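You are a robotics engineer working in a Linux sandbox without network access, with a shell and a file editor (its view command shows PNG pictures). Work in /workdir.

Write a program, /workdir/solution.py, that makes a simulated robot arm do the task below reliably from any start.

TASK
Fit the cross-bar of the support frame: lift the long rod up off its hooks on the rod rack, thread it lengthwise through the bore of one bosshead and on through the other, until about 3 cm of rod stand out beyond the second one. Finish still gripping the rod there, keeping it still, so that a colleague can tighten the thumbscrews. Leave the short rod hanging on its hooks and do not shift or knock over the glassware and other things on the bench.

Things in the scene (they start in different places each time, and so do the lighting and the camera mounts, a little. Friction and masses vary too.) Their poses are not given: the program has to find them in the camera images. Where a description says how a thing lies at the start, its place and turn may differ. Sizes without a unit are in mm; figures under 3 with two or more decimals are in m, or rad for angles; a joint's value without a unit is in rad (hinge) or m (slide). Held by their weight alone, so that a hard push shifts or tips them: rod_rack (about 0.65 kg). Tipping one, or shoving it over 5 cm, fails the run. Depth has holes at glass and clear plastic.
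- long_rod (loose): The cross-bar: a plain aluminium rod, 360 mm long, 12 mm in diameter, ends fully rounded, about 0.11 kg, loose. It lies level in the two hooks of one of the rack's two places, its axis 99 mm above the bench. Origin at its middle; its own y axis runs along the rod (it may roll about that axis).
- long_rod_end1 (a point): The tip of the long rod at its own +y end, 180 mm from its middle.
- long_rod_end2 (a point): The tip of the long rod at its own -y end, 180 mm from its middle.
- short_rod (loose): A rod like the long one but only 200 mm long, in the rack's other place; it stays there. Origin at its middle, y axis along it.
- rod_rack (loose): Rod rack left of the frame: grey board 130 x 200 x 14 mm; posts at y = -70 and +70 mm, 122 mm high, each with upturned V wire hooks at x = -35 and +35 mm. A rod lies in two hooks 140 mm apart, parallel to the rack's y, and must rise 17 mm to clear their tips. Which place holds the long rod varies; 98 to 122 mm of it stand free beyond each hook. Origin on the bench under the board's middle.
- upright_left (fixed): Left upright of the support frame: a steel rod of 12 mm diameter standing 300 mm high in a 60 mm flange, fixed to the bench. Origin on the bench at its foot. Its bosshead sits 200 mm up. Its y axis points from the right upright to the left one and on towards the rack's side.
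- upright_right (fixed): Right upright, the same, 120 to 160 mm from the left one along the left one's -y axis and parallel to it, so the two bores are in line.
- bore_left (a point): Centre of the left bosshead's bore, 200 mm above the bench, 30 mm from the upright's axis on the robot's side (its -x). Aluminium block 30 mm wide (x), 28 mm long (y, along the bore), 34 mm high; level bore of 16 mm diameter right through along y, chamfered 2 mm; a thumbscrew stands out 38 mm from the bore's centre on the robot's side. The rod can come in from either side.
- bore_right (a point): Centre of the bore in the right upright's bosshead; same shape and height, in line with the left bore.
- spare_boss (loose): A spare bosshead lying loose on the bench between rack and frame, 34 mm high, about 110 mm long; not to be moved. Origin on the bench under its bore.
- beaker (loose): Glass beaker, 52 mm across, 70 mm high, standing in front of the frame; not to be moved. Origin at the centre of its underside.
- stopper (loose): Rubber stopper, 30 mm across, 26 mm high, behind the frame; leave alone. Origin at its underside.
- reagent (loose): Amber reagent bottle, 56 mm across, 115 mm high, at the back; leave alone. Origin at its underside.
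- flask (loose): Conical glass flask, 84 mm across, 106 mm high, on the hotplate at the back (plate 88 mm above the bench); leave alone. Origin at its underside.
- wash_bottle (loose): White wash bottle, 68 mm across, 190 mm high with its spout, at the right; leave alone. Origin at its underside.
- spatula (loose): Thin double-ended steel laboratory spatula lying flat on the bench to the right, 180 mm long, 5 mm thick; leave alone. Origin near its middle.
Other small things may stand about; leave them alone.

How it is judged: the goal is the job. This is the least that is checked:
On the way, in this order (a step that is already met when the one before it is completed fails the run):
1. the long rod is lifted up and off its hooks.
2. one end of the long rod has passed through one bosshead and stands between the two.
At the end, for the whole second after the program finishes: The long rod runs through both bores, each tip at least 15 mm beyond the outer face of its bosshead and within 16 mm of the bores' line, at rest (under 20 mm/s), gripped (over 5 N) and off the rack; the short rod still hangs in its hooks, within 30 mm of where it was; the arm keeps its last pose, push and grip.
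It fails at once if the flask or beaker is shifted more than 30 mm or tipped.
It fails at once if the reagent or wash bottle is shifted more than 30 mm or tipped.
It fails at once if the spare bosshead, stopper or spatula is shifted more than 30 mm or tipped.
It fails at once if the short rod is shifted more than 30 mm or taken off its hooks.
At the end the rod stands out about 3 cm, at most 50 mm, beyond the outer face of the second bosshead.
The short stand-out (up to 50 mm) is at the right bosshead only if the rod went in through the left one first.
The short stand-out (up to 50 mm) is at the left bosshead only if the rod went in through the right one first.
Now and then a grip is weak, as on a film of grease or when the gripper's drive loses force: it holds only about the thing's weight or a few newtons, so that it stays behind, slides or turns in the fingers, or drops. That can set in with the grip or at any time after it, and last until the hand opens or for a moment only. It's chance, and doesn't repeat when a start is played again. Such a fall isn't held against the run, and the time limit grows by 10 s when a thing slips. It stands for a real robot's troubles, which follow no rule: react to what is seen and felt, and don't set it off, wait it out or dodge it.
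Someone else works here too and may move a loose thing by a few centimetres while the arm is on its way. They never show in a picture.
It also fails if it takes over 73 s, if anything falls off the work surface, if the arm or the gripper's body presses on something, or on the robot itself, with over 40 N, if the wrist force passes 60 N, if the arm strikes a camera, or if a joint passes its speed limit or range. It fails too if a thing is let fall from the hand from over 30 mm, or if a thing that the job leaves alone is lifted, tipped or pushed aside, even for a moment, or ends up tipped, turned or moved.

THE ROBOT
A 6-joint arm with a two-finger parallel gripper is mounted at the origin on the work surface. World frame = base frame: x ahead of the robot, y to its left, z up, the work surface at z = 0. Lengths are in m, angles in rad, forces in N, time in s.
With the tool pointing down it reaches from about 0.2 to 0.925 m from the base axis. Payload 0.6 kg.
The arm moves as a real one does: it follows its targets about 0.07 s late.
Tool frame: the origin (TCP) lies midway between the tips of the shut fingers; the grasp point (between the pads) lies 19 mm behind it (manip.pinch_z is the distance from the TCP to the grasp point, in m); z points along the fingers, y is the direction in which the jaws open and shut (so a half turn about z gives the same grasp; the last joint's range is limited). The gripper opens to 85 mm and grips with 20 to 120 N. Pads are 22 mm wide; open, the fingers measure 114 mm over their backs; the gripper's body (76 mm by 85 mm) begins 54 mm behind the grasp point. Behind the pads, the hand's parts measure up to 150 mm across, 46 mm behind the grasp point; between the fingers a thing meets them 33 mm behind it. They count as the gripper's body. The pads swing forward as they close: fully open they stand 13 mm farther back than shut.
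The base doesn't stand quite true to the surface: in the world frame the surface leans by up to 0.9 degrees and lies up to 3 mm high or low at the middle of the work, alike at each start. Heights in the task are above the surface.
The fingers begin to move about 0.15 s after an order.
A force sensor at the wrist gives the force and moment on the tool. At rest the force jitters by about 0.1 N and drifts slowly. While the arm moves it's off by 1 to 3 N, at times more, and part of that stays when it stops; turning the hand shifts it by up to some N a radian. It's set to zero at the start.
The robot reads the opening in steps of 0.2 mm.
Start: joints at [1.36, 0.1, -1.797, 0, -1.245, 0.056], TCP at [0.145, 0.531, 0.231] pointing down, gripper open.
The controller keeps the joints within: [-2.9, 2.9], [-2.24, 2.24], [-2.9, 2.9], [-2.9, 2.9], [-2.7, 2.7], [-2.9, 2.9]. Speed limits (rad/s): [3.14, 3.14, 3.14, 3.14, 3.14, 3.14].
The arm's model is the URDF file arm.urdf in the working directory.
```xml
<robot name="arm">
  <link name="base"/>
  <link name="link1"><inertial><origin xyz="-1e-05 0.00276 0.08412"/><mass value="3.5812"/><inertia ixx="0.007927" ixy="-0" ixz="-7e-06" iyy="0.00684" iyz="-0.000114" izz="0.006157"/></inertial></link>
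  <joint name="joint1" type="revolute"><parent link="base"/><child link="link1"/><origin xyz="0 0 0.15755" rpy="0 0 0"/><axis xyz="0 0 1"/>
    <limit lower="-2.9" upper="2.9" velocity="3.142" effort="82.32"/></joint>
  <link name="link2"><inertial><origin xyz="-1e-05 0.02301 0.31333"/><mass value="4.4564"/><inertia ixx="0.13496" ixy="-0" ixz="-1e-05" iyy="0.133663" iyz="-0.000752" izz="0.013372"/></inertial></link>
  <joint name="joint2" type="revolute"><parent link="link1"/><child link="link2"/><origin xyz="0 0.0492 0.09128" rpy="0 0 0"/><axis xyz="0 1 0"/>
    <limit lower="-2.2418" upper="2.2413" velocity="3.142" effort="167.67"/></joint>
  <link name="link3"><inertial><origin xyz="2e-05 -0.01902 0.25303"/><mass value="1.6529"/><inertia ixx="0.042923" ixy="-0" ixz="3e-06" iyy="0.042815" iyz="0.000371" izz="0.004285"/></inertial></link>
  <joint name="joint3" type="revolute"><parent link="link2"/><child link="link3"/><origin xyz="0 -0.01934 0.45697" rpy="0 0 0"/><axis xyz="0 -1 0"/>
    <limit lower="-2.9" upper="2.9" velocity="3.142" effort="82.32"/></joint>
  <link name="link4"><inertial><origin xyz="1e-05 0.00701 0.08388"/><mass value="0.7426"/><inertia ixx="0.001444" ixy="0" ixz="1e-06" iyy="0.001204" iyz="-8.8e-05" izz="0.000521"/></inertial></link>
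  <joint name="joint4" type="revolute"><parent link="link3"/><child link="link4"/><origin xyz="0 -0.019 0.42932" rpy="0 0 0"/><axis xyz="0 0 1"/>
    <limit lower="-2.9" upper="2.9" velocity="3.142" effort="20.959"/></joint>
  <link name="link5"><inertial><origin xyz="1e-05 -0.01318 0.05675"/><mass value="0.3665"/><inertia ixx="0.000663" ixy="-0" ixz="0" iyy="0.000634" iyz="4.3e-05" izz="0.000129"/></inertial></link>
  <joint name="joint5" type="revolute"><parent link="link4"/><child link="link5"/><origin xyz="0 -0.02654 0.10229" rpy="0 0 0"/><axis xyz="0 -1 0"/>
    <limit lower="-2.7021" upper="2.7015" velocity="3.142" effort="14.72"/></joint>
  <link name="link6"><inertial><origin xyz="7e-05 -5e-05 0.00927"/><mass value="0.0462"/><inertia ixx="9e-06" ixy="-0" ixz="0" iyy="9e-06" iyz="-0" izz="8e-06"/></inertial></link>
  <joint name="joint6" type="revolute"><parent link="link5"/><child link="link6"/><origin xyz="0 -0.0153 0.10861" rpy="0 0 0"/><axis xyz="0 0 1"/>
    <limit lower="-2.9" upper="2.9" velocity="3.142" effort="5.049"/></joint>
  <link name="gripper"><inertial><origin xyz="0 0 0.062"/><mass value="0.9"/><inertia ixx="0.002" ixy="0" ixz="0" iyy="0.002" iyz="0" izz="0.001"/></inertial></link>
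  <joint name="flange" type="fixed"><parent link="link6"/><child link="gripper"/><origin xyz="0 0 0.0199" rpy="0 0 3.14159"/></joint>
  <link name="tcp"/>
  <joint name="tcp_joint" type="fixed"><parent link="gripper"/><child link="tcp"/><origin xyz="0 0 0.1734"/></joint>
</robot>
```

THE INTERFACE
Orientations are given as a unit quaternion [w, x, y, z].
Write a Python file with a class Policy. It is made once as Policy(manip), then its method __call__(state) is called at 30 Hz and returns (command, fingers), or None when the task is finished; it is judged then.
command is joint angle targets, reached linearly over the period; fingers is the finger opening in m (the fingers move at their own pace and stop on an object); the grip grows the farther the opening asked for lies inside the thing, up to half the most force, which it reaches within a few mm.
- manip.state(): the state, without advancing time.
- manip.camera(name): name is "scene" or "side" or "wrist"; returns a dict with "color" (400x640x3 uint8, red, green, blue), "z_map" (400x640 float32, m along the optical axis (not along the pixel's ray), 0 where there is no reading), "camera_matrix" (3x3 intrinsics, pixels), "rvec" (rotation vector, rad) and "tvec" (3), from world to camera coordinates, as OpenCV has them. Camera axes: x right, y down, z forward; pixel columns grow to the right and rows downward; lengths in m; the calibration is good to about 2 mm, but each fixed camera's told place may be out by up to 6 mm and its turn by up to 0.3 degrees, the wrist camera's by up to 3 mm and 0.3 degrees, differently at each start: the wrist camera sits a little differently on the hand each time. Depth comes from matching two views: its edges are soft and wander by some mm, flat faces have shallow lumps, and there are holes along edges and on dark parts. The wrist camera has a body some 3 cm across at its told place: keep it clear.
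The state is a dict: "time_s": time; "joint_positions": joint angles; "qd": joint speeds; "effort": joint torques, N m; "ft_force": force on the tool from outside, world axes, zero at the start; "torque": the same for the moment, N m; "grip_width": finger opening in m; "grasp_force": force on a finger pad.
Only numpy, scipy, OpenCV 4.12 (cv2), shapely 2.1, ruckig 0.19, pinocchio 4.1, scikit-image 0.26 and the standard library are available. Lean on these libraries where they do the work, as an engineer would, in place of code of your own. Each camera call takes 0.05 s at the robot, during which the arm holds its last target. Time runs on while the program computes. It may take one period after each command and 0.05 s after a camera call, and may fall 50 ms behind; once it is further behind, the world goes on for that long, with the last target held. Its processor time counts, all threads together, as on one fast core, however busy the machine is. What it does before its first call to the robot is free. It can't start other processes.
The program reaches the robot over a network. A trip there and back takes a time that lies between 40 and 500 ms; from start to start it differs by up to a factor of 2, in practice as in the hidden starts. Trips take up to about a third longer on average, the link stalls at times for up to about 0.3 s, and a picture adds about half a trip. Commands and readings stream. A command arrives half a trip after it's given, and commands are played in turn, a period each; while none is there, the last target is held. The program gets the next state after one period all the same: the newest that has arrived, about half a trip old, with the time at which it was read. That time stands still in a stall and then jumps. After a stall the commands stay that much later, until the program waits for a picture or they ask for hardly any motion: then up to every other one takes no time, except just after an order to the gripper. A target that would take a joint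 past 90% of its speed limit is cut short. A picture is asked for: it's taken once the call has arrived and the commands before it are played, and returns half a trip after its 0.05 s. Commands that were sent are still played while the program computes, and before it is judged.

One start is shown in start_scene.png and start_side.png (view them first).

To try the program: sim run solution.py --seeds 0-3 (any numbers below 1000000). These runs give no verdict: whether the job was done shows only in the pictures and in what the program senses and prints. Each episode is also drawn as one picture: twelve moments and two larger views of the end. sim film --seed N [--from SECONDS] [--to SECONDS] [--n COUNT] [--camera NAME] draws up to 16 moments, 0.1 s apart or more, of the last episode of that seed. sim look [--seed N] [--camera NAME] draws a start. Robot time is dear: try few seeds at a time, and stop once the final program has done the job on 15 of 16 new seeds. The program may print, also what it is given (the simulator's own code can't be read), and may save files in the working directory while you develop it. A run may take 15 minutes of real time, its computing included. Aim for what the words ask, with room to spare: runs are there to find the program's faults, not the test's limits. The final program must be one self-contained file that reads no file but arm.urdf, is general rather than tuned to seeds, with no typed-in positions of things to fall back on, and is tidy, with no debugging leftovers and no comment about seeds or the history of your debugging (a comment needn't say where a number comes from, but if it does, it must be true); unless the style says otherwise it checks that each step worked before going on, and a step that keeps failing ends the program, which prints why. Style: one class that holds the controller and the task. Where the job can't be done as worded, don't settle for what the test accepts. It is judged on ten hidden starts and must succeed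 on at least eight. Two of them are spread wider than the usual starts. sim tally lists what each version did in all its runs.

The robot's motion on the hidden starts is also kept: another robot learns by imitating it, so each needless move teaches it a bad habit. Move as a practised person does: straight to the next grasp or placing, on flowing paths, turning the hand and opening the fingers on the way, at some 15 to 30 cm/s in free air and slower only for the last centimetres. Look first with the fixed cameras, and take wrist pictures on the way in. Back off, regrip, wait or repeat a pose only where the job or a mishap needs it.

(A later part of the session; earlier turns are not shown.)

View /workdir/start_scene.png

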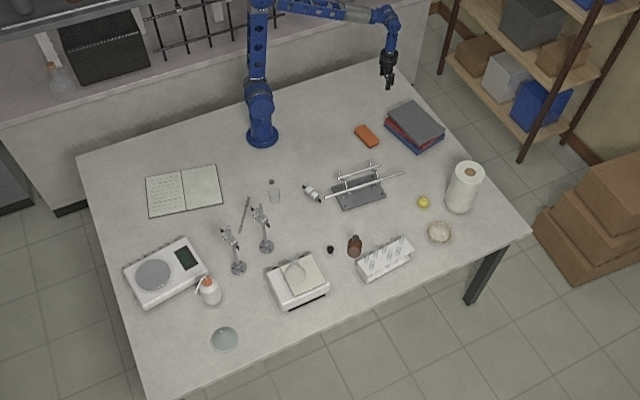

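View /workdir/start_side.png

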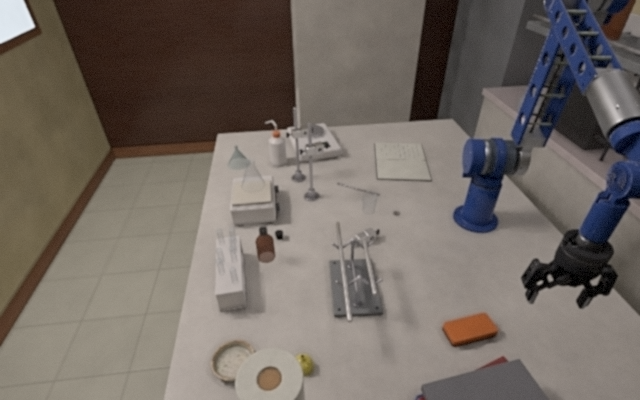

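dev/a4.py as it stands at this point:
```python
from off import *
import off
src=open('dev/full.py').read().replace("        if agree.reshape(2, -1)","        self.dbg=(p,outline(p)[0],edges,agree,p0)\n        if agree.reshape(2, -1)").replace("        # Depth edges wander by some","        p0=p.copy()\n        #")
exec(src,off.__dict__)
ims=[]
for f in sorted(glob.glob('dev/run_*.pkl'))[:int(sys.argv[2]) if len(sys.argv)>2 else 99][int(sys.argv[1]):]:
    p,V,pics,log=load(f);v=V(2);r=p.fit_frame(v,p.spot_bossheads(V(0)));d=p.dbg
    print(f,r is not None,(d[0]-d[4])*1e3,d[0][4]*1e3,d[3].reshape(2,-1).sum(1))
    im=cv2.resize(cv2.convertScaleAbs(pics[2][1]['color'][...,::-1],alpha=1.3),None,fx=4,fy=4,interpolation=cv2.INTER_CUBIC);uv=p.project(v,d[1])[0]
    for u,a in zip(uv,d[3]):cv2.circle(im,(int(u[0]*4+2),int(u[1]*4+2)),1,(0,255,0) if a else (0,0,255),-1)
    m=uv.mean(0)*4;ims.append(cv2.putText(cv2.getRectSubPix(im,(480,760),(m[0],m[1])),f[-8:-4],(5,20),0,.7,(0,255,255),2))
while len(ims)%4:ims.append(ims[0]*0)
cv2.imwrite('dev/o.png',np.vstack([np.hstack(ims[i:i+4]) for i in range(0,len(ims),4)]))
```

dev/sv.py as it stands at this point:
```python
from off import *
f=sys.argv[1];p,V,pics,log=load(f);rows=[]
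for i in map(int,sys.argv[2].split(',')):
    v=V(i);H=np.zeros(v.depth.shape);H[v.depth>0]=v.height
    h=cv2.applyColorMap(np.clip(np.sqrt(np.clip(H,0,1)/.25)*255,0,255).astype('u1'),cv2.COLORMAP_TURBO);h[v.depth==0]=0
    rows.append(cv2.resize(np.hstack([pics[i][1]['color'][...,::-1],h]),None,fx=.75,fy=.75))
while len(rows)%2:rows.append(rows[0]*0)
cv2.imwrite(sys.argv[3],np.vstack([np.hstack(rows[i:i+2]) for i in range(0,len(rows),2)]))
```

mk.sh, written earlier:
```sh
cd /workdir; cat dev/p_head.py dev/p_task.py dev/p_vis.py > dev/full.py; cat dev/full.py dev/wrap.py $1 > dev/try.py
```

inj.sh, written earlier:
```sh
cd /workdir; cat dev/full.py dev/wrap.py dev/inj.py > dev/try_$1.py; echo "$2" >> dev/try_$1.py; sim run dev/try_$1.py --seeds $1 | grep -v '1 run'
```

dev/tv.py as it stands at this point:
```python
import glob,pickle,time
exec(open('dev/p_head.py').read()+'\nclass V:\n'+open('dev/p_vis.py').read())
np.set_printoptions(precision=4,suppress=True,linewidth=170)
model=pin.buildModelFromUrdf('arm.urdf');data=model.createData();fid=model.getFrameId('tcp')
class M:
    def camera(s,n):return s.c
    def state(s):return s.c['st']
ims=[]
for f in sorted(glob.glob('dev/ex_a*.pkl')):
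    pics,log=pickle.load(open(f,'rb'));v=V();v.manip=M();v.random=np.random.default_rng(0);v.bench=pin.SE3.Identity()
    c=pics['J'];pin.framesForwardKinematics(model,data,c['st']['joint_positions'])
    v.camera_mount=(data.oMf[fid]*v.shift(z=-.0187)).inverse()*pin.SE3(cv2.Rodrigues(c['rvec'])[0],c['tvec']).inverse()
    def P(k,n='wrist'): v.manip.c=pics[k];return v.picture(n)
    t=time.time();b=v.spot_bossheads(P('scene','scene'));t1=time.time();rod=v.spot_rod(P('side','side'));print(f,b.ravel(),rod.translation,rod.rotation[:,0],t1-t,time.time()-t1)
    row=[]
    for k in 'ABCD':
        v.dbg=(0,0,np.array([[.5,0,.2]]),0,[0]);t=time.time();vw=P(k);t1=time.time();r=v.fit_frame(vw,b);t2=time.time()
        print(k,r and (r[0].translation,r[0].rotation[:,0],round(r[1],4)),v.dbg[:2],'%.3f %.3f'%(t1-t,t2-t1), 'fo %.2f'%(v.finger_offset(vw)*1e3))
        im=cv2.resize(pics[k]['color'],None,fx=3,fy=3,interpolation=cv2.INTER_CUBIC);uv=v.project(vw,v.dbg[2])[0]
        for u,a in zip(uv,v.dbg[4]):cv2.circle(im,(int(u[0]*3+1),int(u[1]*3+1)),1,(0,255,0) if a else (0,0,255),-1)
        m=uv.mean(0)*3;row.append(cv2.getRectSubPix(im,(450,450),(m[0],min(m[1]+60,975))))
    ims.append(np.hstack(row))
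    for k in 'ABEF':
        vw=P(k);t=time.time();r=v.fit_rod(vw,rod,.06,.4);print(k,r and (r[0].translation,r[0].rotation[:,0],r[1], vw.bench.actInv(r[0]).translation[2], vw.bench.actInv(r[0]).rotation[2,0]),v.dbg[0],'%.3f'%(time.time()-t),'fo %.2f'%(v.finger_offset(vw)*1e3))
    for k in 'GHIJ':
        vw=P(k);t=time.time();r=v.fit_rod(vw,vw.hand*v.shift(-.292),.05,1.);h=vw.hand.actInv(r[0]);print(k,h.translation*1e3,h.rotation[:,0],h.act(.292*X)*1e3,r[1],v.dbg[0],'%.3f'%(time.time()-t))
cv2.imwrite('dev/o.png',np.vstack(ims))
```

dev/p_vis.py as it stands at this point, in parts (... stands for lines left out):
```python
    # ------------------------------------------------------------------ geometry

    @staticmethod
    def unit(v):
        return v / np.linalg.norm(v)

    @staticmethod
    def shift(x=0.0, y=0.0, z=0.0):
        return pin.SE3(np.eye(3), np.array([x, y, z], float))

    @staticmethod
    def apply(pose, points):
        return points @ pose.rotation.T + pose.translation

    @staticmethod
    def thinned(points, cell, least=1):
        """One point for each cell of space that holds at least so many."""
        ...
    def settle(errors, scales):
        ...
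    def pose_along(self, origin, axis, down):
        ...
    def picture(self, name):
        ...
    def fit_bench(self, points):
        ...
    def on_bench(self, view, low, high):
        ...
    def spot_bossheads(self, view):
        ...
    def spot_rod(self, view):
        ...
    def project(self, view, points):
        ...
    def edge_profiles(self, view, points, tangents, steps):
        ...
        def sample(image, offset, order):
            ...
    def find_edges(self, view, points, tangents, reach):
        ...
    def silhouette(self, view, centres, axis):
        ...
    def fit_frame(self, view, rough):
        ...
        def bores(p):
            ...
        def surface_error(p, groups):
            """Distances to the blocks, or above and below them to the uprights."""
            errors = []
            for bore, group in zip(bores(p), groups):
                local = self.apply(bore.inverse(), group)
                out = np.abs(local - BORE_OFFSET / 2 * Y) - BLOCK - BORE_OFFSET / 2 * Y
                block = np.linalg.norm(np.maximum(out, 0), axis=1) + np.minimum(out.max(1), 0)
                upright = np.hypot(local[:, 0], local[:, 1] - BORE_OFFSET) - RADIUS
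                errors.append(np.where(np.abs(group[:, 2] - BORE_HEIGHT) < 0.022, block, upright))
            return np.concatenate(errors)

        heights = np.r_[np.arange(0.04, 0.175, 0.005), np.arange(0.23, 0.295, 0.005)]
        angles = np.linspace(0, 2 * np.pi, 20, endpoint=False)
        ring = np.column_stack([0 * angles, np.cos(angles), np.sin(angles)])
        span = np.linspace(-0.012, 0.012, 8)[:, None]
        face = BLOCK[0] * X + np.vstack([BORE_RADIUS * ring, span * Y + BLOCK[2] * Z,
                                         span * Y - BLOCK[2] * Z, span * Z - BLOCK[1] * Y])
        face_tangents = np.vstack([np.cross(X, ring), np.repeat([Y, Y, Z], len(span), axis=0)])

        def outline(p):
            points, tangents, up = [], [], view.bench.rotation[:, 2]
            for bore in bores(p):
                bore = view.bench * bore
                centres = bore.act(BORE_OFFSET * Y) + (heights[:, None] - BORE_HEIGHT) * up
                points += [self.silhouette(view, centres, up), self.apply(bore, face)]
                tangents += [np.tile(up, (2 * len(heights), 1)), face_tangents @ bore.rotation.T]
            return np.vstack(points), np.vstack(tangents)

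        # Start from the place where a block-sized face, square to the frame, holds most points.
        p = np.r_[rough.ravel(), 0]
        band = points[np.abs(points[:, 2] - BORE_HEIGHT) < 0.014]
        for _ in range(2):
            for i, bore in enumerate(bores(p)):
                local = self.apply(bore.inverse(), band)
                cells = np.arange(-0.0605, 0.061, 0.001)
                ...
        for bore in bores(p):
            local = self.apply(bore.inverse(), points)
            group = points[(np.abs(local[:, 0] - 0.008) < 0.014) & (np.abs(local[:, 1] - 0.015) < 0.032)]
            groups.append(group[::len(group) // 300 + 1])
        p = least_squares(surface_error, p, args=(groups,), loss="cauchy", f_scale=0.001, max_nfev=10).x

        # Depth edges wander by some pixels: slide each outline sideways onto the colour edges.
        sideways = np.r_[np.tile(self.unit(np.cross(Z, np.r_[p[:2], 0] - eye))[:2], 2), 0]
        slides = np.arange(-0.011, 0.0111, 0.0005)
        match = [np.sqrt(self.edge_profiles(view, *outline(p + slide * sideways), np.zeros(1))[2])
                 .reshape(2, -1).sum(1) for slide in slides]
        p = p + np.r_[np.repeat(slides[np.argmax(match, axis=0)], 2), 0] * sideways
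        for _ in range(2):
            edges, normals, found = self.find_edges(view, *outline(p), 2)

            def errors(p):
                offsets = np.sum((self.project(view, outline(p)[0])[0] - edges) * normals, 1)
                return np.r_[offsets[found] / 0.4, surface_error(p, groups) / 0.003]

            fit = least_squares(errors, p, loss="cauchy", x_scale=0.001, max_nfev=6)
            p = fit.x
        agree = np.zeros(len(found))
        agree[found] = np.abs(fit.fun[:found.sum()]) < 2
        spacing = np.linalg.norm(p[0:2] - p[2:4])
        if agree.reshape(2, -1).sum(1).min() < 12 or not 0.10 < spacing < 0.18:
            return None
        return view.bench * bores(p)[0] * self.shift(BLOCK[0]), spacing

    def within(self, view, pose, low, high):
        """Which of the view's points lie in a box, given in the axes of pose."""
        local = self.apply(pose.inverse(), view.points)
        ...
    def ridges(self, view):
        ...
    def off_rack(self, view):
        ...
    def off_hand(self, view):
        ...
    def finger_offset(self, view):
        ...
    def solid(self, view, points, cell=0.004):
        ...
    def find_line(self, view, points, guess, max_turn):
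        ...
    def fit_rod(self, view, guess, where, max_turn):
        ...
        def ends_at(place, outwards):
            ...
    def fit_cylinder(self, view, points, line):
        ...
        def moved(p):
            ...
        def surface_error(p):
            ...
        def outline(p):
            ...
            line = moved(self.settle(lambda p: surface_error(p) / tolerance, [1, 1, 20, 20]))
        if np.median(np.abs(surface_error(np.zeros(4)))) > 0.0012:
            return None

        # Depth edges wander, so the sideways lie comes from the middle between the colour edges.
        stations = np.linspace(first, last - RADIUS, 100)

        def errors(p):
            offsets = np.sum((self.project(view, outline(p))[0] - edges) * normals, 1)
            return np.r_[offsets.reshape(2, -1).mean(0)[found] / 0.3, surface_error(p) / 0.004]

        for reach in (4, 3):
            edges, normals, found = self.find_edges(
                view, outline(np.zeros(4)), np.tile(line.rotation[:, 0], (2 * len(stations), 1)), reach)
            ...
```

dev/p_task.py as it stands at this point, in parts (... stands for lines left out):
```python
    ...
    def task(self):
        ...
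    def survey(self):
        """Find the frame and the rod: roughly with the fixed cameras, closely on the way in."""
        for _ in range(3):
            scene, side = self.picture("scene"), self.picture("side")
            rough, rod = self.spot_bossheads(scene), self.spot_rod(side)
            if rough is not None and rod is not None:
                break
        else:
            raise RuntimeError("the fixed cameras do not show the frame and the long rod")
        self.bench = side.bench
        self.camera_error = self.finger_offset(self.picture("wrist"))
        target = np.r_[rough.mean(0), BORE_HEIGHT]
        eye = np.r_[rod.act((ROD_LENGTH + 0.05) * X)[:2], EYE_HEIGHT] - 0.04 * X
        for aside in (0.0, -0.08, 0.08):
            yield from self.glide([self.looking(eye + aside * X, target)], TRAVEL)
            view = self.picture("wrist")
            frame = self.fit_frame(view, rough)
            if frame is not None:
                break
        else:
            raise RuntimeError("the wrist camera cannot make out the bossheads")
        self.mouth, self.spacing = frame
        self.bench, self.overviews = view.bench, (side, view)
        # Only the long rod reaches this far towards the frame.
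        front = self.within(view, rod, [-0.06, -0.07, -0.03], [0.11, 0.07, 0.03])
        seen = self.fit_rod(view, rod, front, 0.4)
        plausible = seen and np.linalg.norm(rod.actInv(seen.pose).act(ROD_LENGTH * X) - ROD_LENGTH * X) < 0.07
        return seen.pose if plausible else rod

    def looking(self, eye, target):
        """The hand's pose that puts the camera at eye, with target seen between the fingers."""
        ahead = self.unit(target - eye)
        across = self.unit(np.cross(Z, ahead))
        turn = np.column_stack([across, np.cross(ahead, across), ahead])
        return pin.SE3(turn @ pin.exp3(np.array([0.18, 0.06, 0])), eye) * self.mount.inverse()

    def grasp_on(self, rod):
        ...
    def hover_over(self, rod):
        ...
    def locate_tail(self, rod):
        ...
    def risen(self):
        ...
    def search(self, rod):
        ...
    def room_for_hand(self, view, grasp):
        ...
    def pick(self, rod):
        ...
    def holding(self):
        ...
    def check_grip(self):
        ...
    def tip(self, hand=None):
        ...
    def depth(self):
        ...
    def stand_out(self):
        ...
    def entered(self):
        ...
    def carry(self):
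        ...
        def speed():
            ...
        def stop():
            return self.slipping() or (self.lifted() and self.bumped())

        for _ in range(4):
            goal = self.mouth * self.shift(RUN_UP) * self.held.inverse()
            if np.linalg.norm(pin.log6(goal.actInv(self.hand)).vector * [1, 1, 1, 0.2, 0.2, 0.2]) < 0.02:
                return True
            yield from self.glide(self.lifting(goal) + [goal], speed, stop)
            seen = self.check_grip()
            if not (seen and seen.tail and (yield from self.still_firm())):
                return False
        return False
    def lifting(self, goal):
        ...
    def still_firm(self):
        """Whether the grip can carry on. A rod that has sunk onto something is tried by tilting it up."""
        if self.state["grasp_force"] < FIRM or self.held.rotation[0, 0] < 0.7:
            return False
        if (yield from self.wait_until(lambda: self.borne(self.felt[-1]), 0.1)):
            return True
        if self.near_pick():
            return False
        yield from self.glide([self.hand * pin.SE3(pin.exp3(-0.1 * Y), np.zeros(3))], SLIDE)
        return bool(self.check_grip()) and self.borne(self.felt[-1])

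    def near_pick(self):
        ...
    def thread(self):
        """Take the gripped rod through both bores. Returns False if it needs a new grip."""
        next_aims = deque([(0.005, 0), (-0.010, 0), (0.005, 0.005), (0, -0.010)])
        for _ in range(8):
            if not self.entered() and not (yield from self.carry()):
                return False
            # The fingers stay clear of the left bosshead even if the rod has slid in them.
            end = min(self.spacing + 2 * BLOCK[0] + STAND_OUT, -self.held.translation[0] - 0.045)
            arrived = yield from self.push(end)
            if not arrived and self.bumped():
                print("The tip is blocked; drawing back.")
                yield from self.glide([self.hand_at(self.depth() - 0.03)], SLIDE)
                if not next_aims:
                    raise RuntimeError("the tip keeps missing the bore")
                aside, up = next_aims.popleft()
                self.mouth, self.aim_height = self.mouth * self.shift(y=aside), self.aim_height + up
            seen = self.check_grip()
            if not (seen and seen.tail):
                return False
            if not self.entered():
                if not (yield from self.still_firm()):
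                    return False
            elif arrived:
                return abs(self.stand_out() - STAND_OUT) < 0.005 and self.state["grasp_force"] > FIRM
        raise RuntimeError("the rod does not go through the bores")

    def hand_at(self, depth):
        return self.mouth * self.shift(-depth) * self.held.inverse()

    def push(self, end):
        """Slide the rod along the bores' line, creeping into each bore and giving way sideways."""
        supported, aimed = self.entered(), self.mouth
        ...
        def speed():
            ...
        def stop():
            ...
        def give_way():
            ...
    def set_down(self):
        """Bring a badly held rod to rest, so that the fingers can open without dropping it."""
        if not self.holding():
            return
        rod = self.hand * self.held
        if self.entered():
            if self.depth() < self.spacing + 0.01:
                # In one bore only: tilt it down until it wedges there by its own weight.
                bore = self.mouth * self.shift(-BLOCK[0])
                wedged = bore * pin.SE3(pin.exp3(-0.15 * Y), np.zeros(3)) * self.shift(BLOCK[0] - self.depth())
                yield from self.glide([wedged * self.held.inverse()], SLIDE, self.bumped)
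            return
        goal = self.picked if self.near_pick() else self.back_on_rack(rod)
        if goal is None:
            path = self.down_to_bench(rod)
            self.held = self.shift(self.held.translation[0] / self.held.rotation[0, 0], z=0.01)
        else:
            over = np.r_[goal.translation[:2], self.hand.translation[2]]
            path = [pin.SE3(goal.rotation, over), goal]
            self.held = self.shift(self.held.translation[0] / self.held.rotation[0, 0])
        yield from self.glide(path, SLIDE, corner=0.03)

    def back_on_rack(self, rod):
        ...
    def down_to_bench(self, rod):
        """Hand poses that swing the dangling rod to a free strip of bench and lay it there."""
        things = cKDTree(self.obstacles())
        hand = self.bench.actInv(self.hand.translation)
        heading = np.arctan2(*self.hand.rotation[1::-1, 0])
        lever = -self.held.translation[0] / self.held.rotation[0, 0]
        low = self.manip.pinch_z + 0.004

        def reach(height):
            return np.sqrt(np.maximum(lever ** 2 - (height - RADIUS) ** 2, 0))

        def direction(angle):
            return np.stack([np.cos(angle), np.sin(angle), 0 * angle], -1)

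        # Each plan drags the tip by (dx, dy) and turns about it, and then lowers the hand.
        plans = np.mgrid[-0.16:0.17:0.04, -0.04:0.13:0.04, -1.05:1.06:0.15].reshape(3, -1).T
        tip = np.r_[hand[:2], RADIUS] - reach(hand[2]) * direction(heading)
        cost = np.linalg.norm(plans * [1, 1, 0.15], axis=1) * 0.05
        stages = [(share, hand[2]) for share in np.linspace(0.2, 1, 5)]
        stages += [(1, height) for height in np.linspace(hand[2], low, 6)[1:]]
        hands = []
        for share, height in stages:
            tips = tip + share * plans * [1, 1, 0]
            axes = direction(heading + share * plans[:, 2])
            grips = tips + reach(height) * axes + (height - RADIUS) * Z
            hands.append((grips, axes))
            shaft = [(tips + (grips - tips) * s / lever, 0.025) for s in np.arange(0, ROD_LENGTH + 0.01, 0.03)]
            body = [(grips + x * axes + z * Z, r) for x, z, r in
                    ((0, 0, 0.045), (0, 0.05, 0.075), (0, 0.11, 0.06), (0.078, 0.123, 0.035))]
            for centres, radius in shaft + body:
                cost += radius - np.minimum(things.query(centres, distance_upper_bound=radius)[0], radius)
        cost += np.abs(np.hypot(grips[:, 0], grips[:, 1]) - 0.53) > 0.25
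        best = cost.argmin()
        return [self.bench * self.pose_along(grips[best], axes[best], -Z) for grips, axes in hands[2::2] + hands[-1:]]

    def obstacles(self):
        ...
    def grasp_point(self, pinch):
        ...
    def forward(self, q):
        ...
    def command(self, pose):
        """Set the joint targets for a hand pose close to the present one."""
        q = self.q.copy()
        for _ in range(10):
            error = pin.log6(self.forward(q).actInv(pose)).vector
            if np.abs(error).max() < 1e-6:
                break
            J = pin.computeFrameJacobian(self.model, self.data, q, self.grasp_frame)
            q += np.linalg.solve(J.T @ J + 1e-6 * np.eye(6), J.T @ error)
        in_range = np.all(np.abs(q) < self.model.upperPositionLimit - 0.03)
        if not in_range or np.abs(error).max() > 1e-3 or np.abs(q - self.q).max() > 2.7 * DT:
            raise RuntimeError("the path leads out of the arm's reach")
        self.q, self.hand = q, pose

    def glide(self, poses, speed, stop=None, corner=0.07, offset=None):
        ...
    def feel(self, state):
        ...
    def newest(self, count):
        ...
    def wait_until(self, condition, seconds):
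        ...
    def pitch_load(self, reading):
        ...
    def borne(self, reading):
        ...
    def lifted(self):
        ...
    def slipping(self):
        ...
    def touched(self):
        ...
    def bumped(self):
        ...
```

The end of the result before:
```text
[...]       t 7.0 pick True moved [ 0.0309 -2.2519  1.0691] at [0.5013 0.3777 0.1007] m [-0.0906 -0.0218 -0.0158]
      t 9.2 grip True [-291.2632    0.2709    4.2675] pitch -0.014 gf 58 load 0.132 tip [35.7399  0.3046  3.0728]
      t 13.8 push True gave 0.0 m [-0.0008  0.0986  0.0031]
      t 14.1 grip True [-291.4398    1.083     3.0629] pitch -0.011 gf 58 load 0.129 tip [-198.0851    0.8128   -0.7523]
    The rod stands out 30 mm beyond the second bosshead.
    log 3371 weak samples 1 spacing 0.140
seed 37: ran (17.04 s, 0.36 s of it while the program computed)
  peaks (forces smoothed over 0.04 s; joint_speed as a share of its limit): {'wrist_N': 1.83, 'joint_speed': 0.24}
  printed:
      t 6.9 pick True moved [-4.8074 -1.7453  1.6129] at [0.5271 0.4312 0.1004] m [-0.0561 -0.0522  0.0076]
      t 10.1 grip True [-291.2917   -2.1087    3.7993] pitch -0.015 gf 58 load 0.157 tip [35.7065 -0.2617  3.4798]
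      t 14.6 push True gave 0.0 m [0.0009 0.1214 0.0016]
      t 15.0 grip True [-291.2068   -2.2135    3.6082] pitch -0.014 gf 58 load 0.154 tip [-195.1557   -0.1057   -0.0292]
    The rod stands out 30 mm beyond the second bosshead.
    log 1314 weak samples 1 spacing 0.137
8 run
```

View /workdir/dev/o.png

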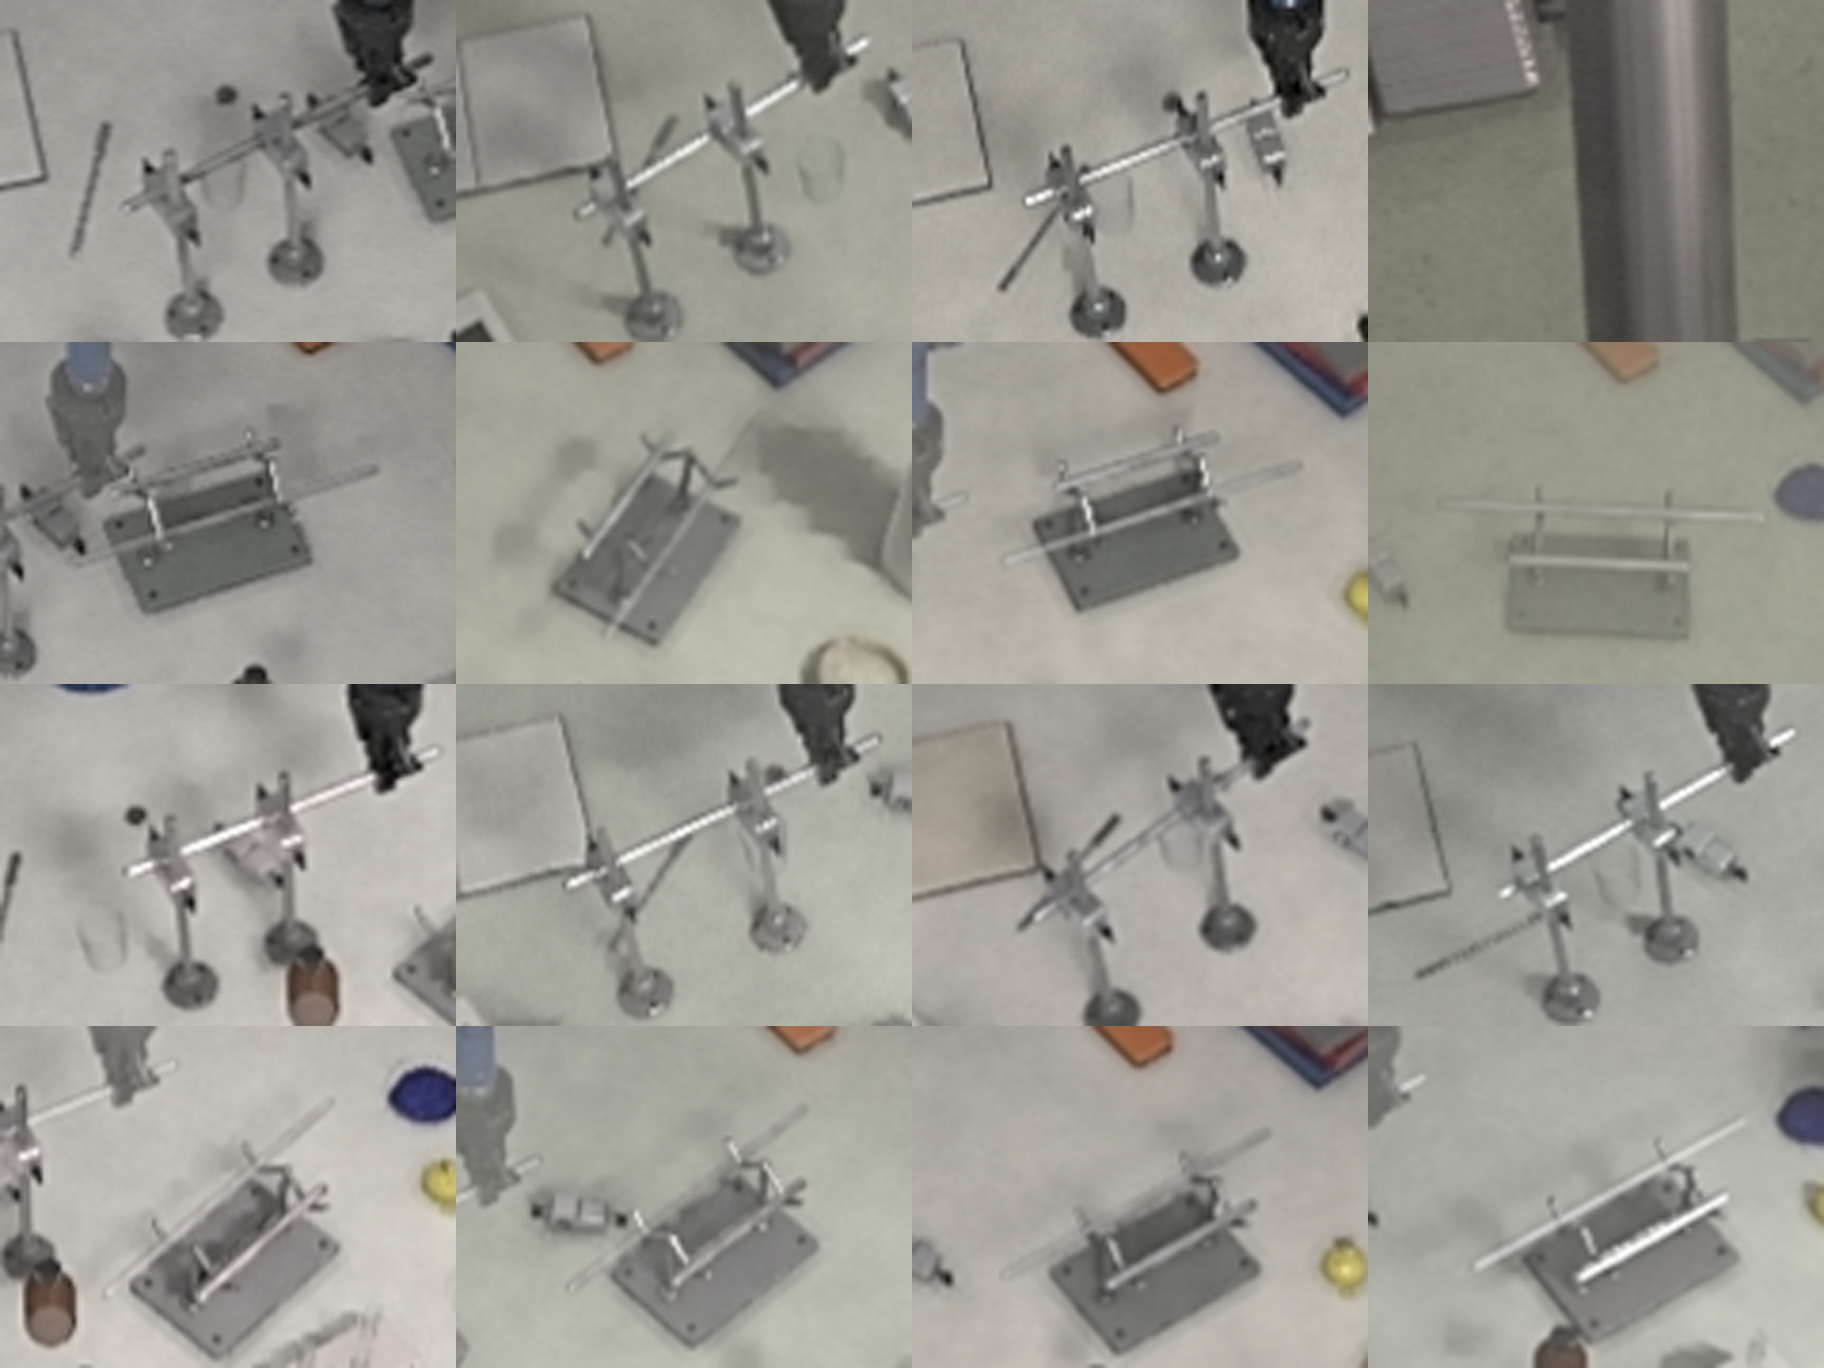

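```bash
cd /workdir; sed -i 's/v=V(2);r=/V(2);v=V(3);r=/;s/pics\[2\]/pics[3]/' dev/a4.py; python dev/a4.py 0; python dev/sv.py dev/run_4227.pkl 3,4 dev/o1.png
```

View /workdir/dev/o.png

```text
dev/run_0489.pkl True [-1.38 -0.23 -2.52  0.05  0.86] 0.7386216577667022 [104.  60.]
dev/run_1314.pkl True [-5.4  -1.93 -4.39 -2.11  2.36] -0.5798588367085299 [109.  84.]
dev/run_3371.pkl True [-3.61 -0.11 -5.45 -0.14  0.73] 0.25932840844997473 [109.  39.]
dev/run_4227.pkl True [-1.92 -1.22  4.74 -0.96  1.39] 0.18327056673799513 [82. 15.]
dev/run_6375.pkl True [ 0.11  0.31 -1.93 -0.02  0.33] 0.36530925208919046 [114.  66.]
dev/run_7020.pkl True [ 2.   -0.15  2.38 -0.13  0.63] 0.2818491301390422 [106.  86.]
dev/run_7209.pkl True [-2.52 -1.16  0.95 -0.83  1.44] 0.33533437924611004 [99. 78.]
dev/run_8641.pkl True [-2.55 -0.43 -3.53 -0.24  0.64] -0.5637679286918369 [106.  77.]
```

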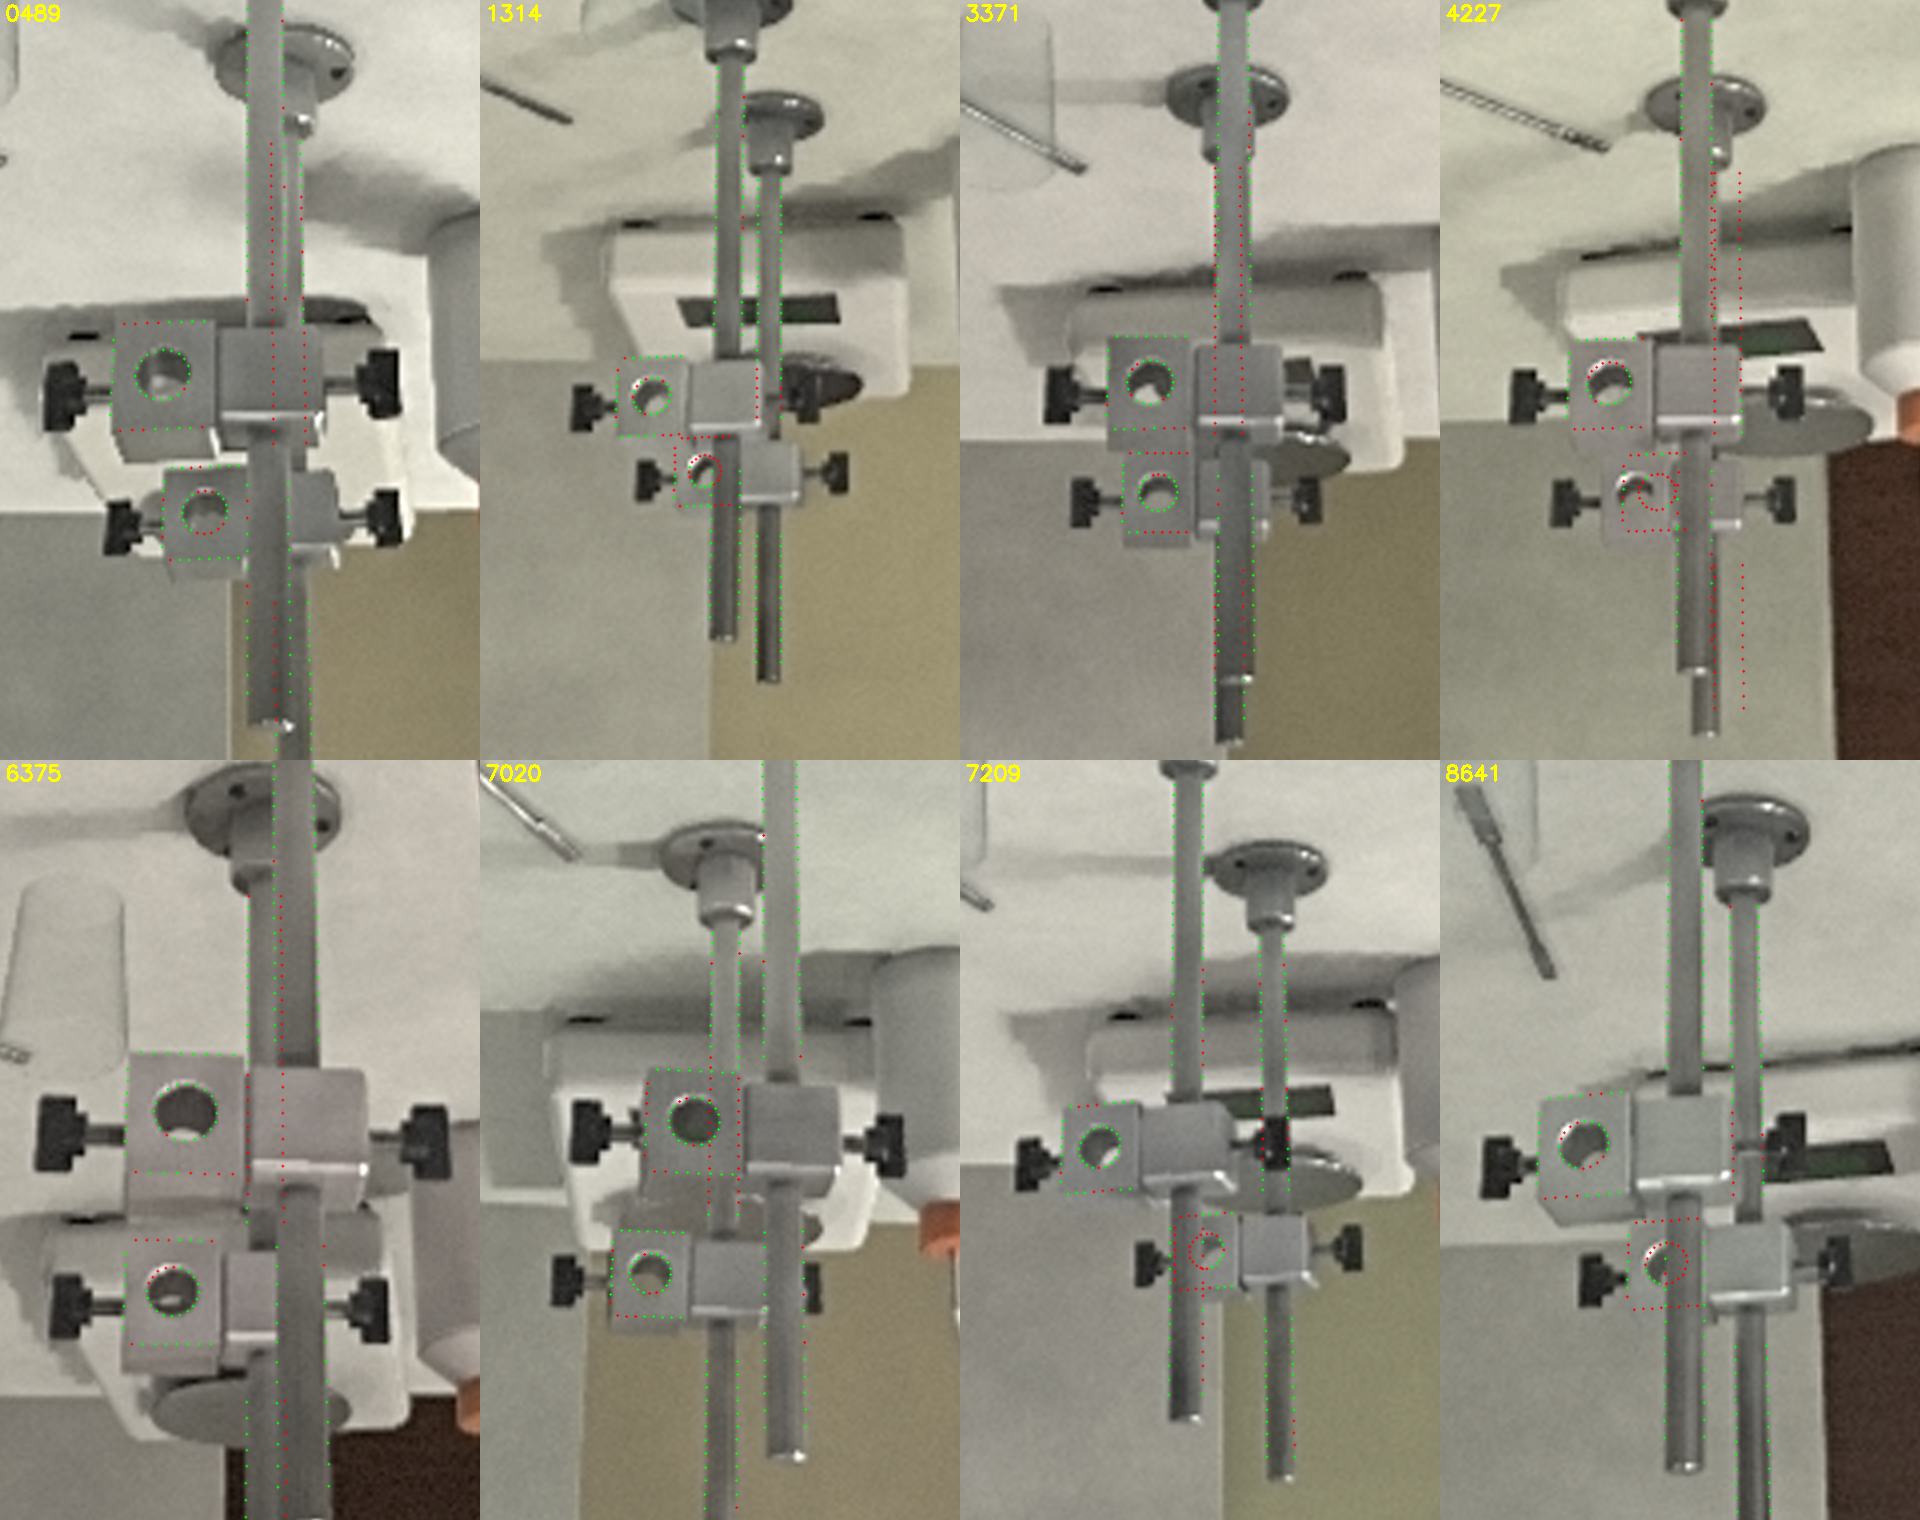

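```bash
cd /workdir; python - <<'E'
s=open('dev/p_vis.py').read()
s=s.replace('''span * Y - BLOCK[2] * Z, span * Z - BLOCK[1] * Y])
        face_tangents = np.vstack([np.cross(X, ring), np.repeat([Y, Y, Z], len(span), axis=0)])
''','''span * Y - BLOCK[2] * Z, span * Z - BLOCK[1] * Y,
                                         span * Z + (BORE_OFFSET + BLOCK[1]) * Y])
        face_tangents = np.vstack([np.cross(X, ring), np.repeat([Y, Y, Z, Z], len(span), axis=0)])
''')
a=s.index("        sideways = np.r_[np.tile");b=s.index("            def errors(p):\n                offsets = np.sum((self.project(view, outline(p)[0])")
s=s[:a]+'''        sideways = self.unit(np.cross(Z, np.r_[p[:2], 0] - eye))[:2]
        for i in range(2):
            trials = [p + slide * np.insert(np.zeros(3), 2 * i, sideways)
                      for slide in np.arange(-0.012, 0.0121, 0.0005)]
            p = max(trials, key=lambda p: edge_match(p)[i])
        for _ in range(2):
            edges, normals, found = self.find_edges(view, *outline(p), 2)
            found &= in_the_open(p, outline(p)[0])

'''+s[b:]
s=s.replace('''        # Start from the place where''','''        def in_the_open(p, points):
            """False for the points of the right outline that are in line with the left upright."""
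            rays = self.apply(view.bench.inverse(), points) - eye
            upright = bores(p)[0].act(BORE_OFFSET * Y) - eye
            apart = np.abs(np.cross(rays, upright)[:, 2]) / np.hypot(rays[:, 0], rays[:, 1])
            return (np.arange(len(points)) < len(points) // 2) | (apart > RADIUS + 0.002)

        def edge_match(p):
            points, tangents = outline(p)
            sizes = self.edge_profiles(view, points, tangents, np.zeros(1))[2][:, 0]
            return (np.sqrt(sizes) * in_the_open(p, points)).reshape(2, -1).sum(1)

        # Start from the place where''')
s=s.replace(".sum(1).min() < 12",".sum(1).min() < 40")
open('dev/p_vis.py','w').write(s)
s=open('dev/p_task.py').read()
s=s.replace('''        eye = np.r_[rod.act((ROD_LENGTH + 0.05) * X)[:2], EYE_HEIGHT] - 0.04 * X
        for aside in (0.0, -0.08, 0.08):
            yield from self.glide([self.looking(eye + aside * X, target)], TRAVEL)
''','''        for eye in self.viewpoints(rough, rod):
            yield from self.glide([self.looking(eye, target)], TRAVEL)
''')
s=s.replace('''    def looking(''','''    def viewpoints(self, bossheads, rod):
        """Places near the rod's tail from which the left upright does not hide the right one."""
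        line = self.pose_along(np.r_[bossheads[0], EYE_HEIGHT], np.r_[bossheads[0] - bossheads[1], 0], -Z)
        x, y, _ = line.actInv(rod.act((ROD_LENGTH + 0.05) * X) - 0.04 * X)
        # The robot's side of the line is preferred, because the hand comes from there.
        first = max(y / x, 0.2) if y / x > 0.12 else min(y / x, -0.2)
        onwards = 0.15 * np.sign(first)
        return [line.act(np.array([x, x * slant, 0])) for slant in (first, first + onwards, first - onwards)]

    def looking(''')
a=s.index("        next_aims =");b=s.index("        for _ in range(8):")
s=s[:a]+"        misses = [0, 0]\n"+s[b:]
s=s.replace("        for _ in range(8):\n            if not self.entered()","        for _ in range(10):\n            if not self.entered()")
a=s.index("                if not next_aims:");b=s.index("            seen = self.check_grip()\n            if not (seen and seen.tail):\n                return False\n            if not self.entered")
s=s[:a]+'''                bore = int(self.depth() > self.spacing / 2)
                self.aim_again(bore, misses[bore])
                misses[bore] += 1
'''+s[b:]
s=s.replace('''    def hand_at(''','''    def aim_again(self, bore, tries):
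        """Try a spot beside the last one. For the second bore the rod swivels in the first."""
        if tries == 4:
            raise RuntimeError("the tip keeps missing the bore")
        if bore == 0:
            aside, up = ((0.005, 0), (-0.010, 0), (0.005, 0.005), (0, -0.010))[tries]
            self.mouth, self.aim_height = self.mouth * self.shift(y=aside), self.aim_height + up
        else:
            turn = (0.006, -0.012, 0.018, -0.024)[tries] / self.spacing
            self.mouth = self.mouth * self.shift(-BLOCK[0]) * self.turned(turn * Z) * self.shift(BLOCK[0])

    def hand_at(''')
s=s.replace("pin.SE3(pin.exp3(-0.1 * Y), np.zeros(3))","self.turned(-0.1 * Y)").replace("pin.SE3(pin.exp3(-0.15 * Y), np.zeros(3))","self.turned(-0.15 * Y)")
s=s.replace('''        return [self.bench * self.pose_along(grips[best], axes[best], -Z) for grips, axes in hands[2::2] + hands[-1:]]''','''        return [self.bench * self.pose_along(grips[best], axes[best], -Z)
                for grips, axes in hands[2::2] + hands[-1:]]''')
open('dev/p_task.py','w').write(s)
s=open('dev/p_vis.py').read()
s=s.replace('''    @staticmethod
    def apply(''','''    @staticmethod
    def turned(rotation_vector):
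        return pin.SE3(pin.exp3(rotation_vector), np.zeros(3))

    @staticmethod
    def apply(''')
open('dev/p_vis.py','w').write(s)
E
sh dev/mk.sh; python dev/a4.py 0; sed 's/V(2);v=V(3);r=/v=V(2);r=/;s/pics\[3\]/pics[2]/;s#dev/run_#dev/old/run_#;s#dev/o.png#dev/o1.png#' dev/a4.py > dev/a4o.py; python dev/a4o.py 0
sh dev/inj.sh 33 ""; sh dev/inj.sh 36 "
def _s(s):
    r=yield from Dev.survey(s);s.mouth=s.mouth*s.turned(-.065*Z);return r
Inj.survey=_s"
```

```text
dev/run_0489.pkl True [-1.37 -0.21 -2.58  0.07  0.86] 0.7336431010449628 [100.  59.]
dev/run_1314.pkl True [-5.42 -1.93 -4.32 -2.11  2.31] -0.629900575113711 [110.  82.]
dev/run_3371.pkl False [-3.61 -0.12 -5.37 -0.16  0.74] 0.2676998035563088 [109.  30.]
dev/run_4227.pkl False [-1.94 -0.87  2.79 -0.74  1.52] 0.31482439055386713 [98.  5.]
dev/run_6375.pkl True [ 0.11  0.31 -1.97 -0.02  0.33] 0.3646630292265782 [116.  63.]
dev/run_7020.pkl True [ 2.08 -0.12  2.37 -0.12  0.66] 0.3051559206985579 [115.  86.]
dev/run_7209.pkl True [-2.53 -1.19  1.04 -0.8   1.41] 0.30212318849136555 [102.  78.]
dev/run_8641.pkl True [-2.59 -0.49 -3.58 -0.21  0.62] -0.5839060527920438 [113.  82.]
dev/old/run_0547.pkl True [ 0.39 -0.21  0.66 -0.14  0.52] -0.11478803101365476 [128. 112.]
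dev/old/run_1006.pkl True [-4.18 -1.37 -4.89 -0.04  2.49] 0.32192805621648957 [95. 57.]
dev/old/run_1667.pkl True [ 2.16  0.57 -2.07 -0.34  0.54] -0.2636851446922665 [99. 46.]
dev/old/run_3882.pkl False [ 0.77  0.35 -2.42  0.18  1.28] -0.06858437494036979 [115.  34.]
dev/old/run_4199.pkl True [-2.43 -0.63 -2.44 -0.75  1.08] 0.8844488008938419 [104.  55.]
dev/old/run_4407.pkl True [-0.73 -0.93  3.65 -1.38  1.01] 0.8786144692941209 [122.  85.]
dev/old/run_4468.pkl False [ 1.86 -1.62  6.4  -0.96  0.66] -0.7609136781968353 [113.  18.]
dev/old/run_5675.pkl True [-2.82 -1.11  3.83 -1.66  0.99] 0.012586472999992196 [105.  92.]
dev/old/run_7794.pkl True [-4.57 -1.75  4.31 -3.59  2.  ] -0.10571918888037227 [102.  48.]
dev/old/run_8348.pkl True [ 4.01  0.75 -3.44  0.17  0.34] 0.6190769045117874 [116.  86.]
dev/old/run_8631.pkl True [ 6.03  0.63 -2.32  0.39  1.6 ] 0.31706379016069874 [114. 106.]
dev/old/run_8842.pkl True [-0.58 -0.23 -1.94 -0.48  0.41] -0.7273699795419308 [118.  94.]
dev/old/run_9413.pkl False [-1.61  0.54 -7.92  0.02  1.51] -0.055799876216358714 [101.  34.]
seed 33: ran (16.03 s, 0.39 s of it while the program computed)
  peaks (forces smoothed over 0.04 s; joint_speed as a share of its limit): {'wrist_N': 1.92, 'joint_speed': 0.2}
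  printed:
      t 6.8 pick True moved [ 0.4319 -4.3004 -0.1967] at [0.5511 0.3453 0.1002] m [-0.0386 -0.0281 -0.0242]
      t 9.1 grip True [-291.2533   -1.2291    4.8416] pitch -0.017 gf 58 load 0.168 tip [35.7605 -0.2901  5.1166]
      t 13.8 push True gave 0.0 m [-0.0042  0.0791 -0.0044]
      t 14.2 grip True [-291.3015   -1.2206    4.4695] pitch -0.016 gf 58 load 0.163 tip [-204.535     0.0084   -0.6127]
    The rod stands out 30 mm beyond the second bosshead.
    log 4227 weak samples 0 spacing 0.146
seed 33 drawn, picture: /workdir/pics/film_45_33.png
seed 36: ran (19.42 s, 0.49 s of it while the program computed)
  peaks (forces smoothed over 0.04 s; joint_speed as a share of its limit): {'wrist_N': 20.89, 'joint_speed': 0.2}
  printed:
      t 7.0 pick True moved [ 0.197  -3.0837  1.9521] at [0.5014 0.3777 0.1004] m [-0.0238  0.0254  0.0177]
      t 7.8 grip True [-290.0781   -0.5291   28.0844] pitch -0.095 gf 58 load 0.127 tip [187.4798  36.5362 110.6129]
      t 9.9 grip True [-290.1638   -0.3438   27.1187] pitch -0.092 gf 58 load 0.124 tip [35.0058  0.1863 -0.6739]
      t 13.5 push False gave -1.6 m [0.0283 1.2426 0.0279]
    The tip is blocked; drawing back.
      t 14.5 grip True [-290.0933   -0.1939   27.617 ] pitch -0.093 gf 58 load 0.086 tip [-114.9647    4.4987    0.7155]
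      t 17.1 push True gave 0.4 m [-0.4873  0.29   -0.0303]
      t 17.4 grip True [-290.0658    0.3912   26.7763] pitch -0.090 gf 58 load 0.109 tip [-197.1232    0.6017   -0.6658]
    The rod stands out 30 mm beyond the second bosshead.
    log 3371 weak samples 8 spacing 0.139
seed 36 drawn, picture: /workdir/pics/film_46_36.png
```

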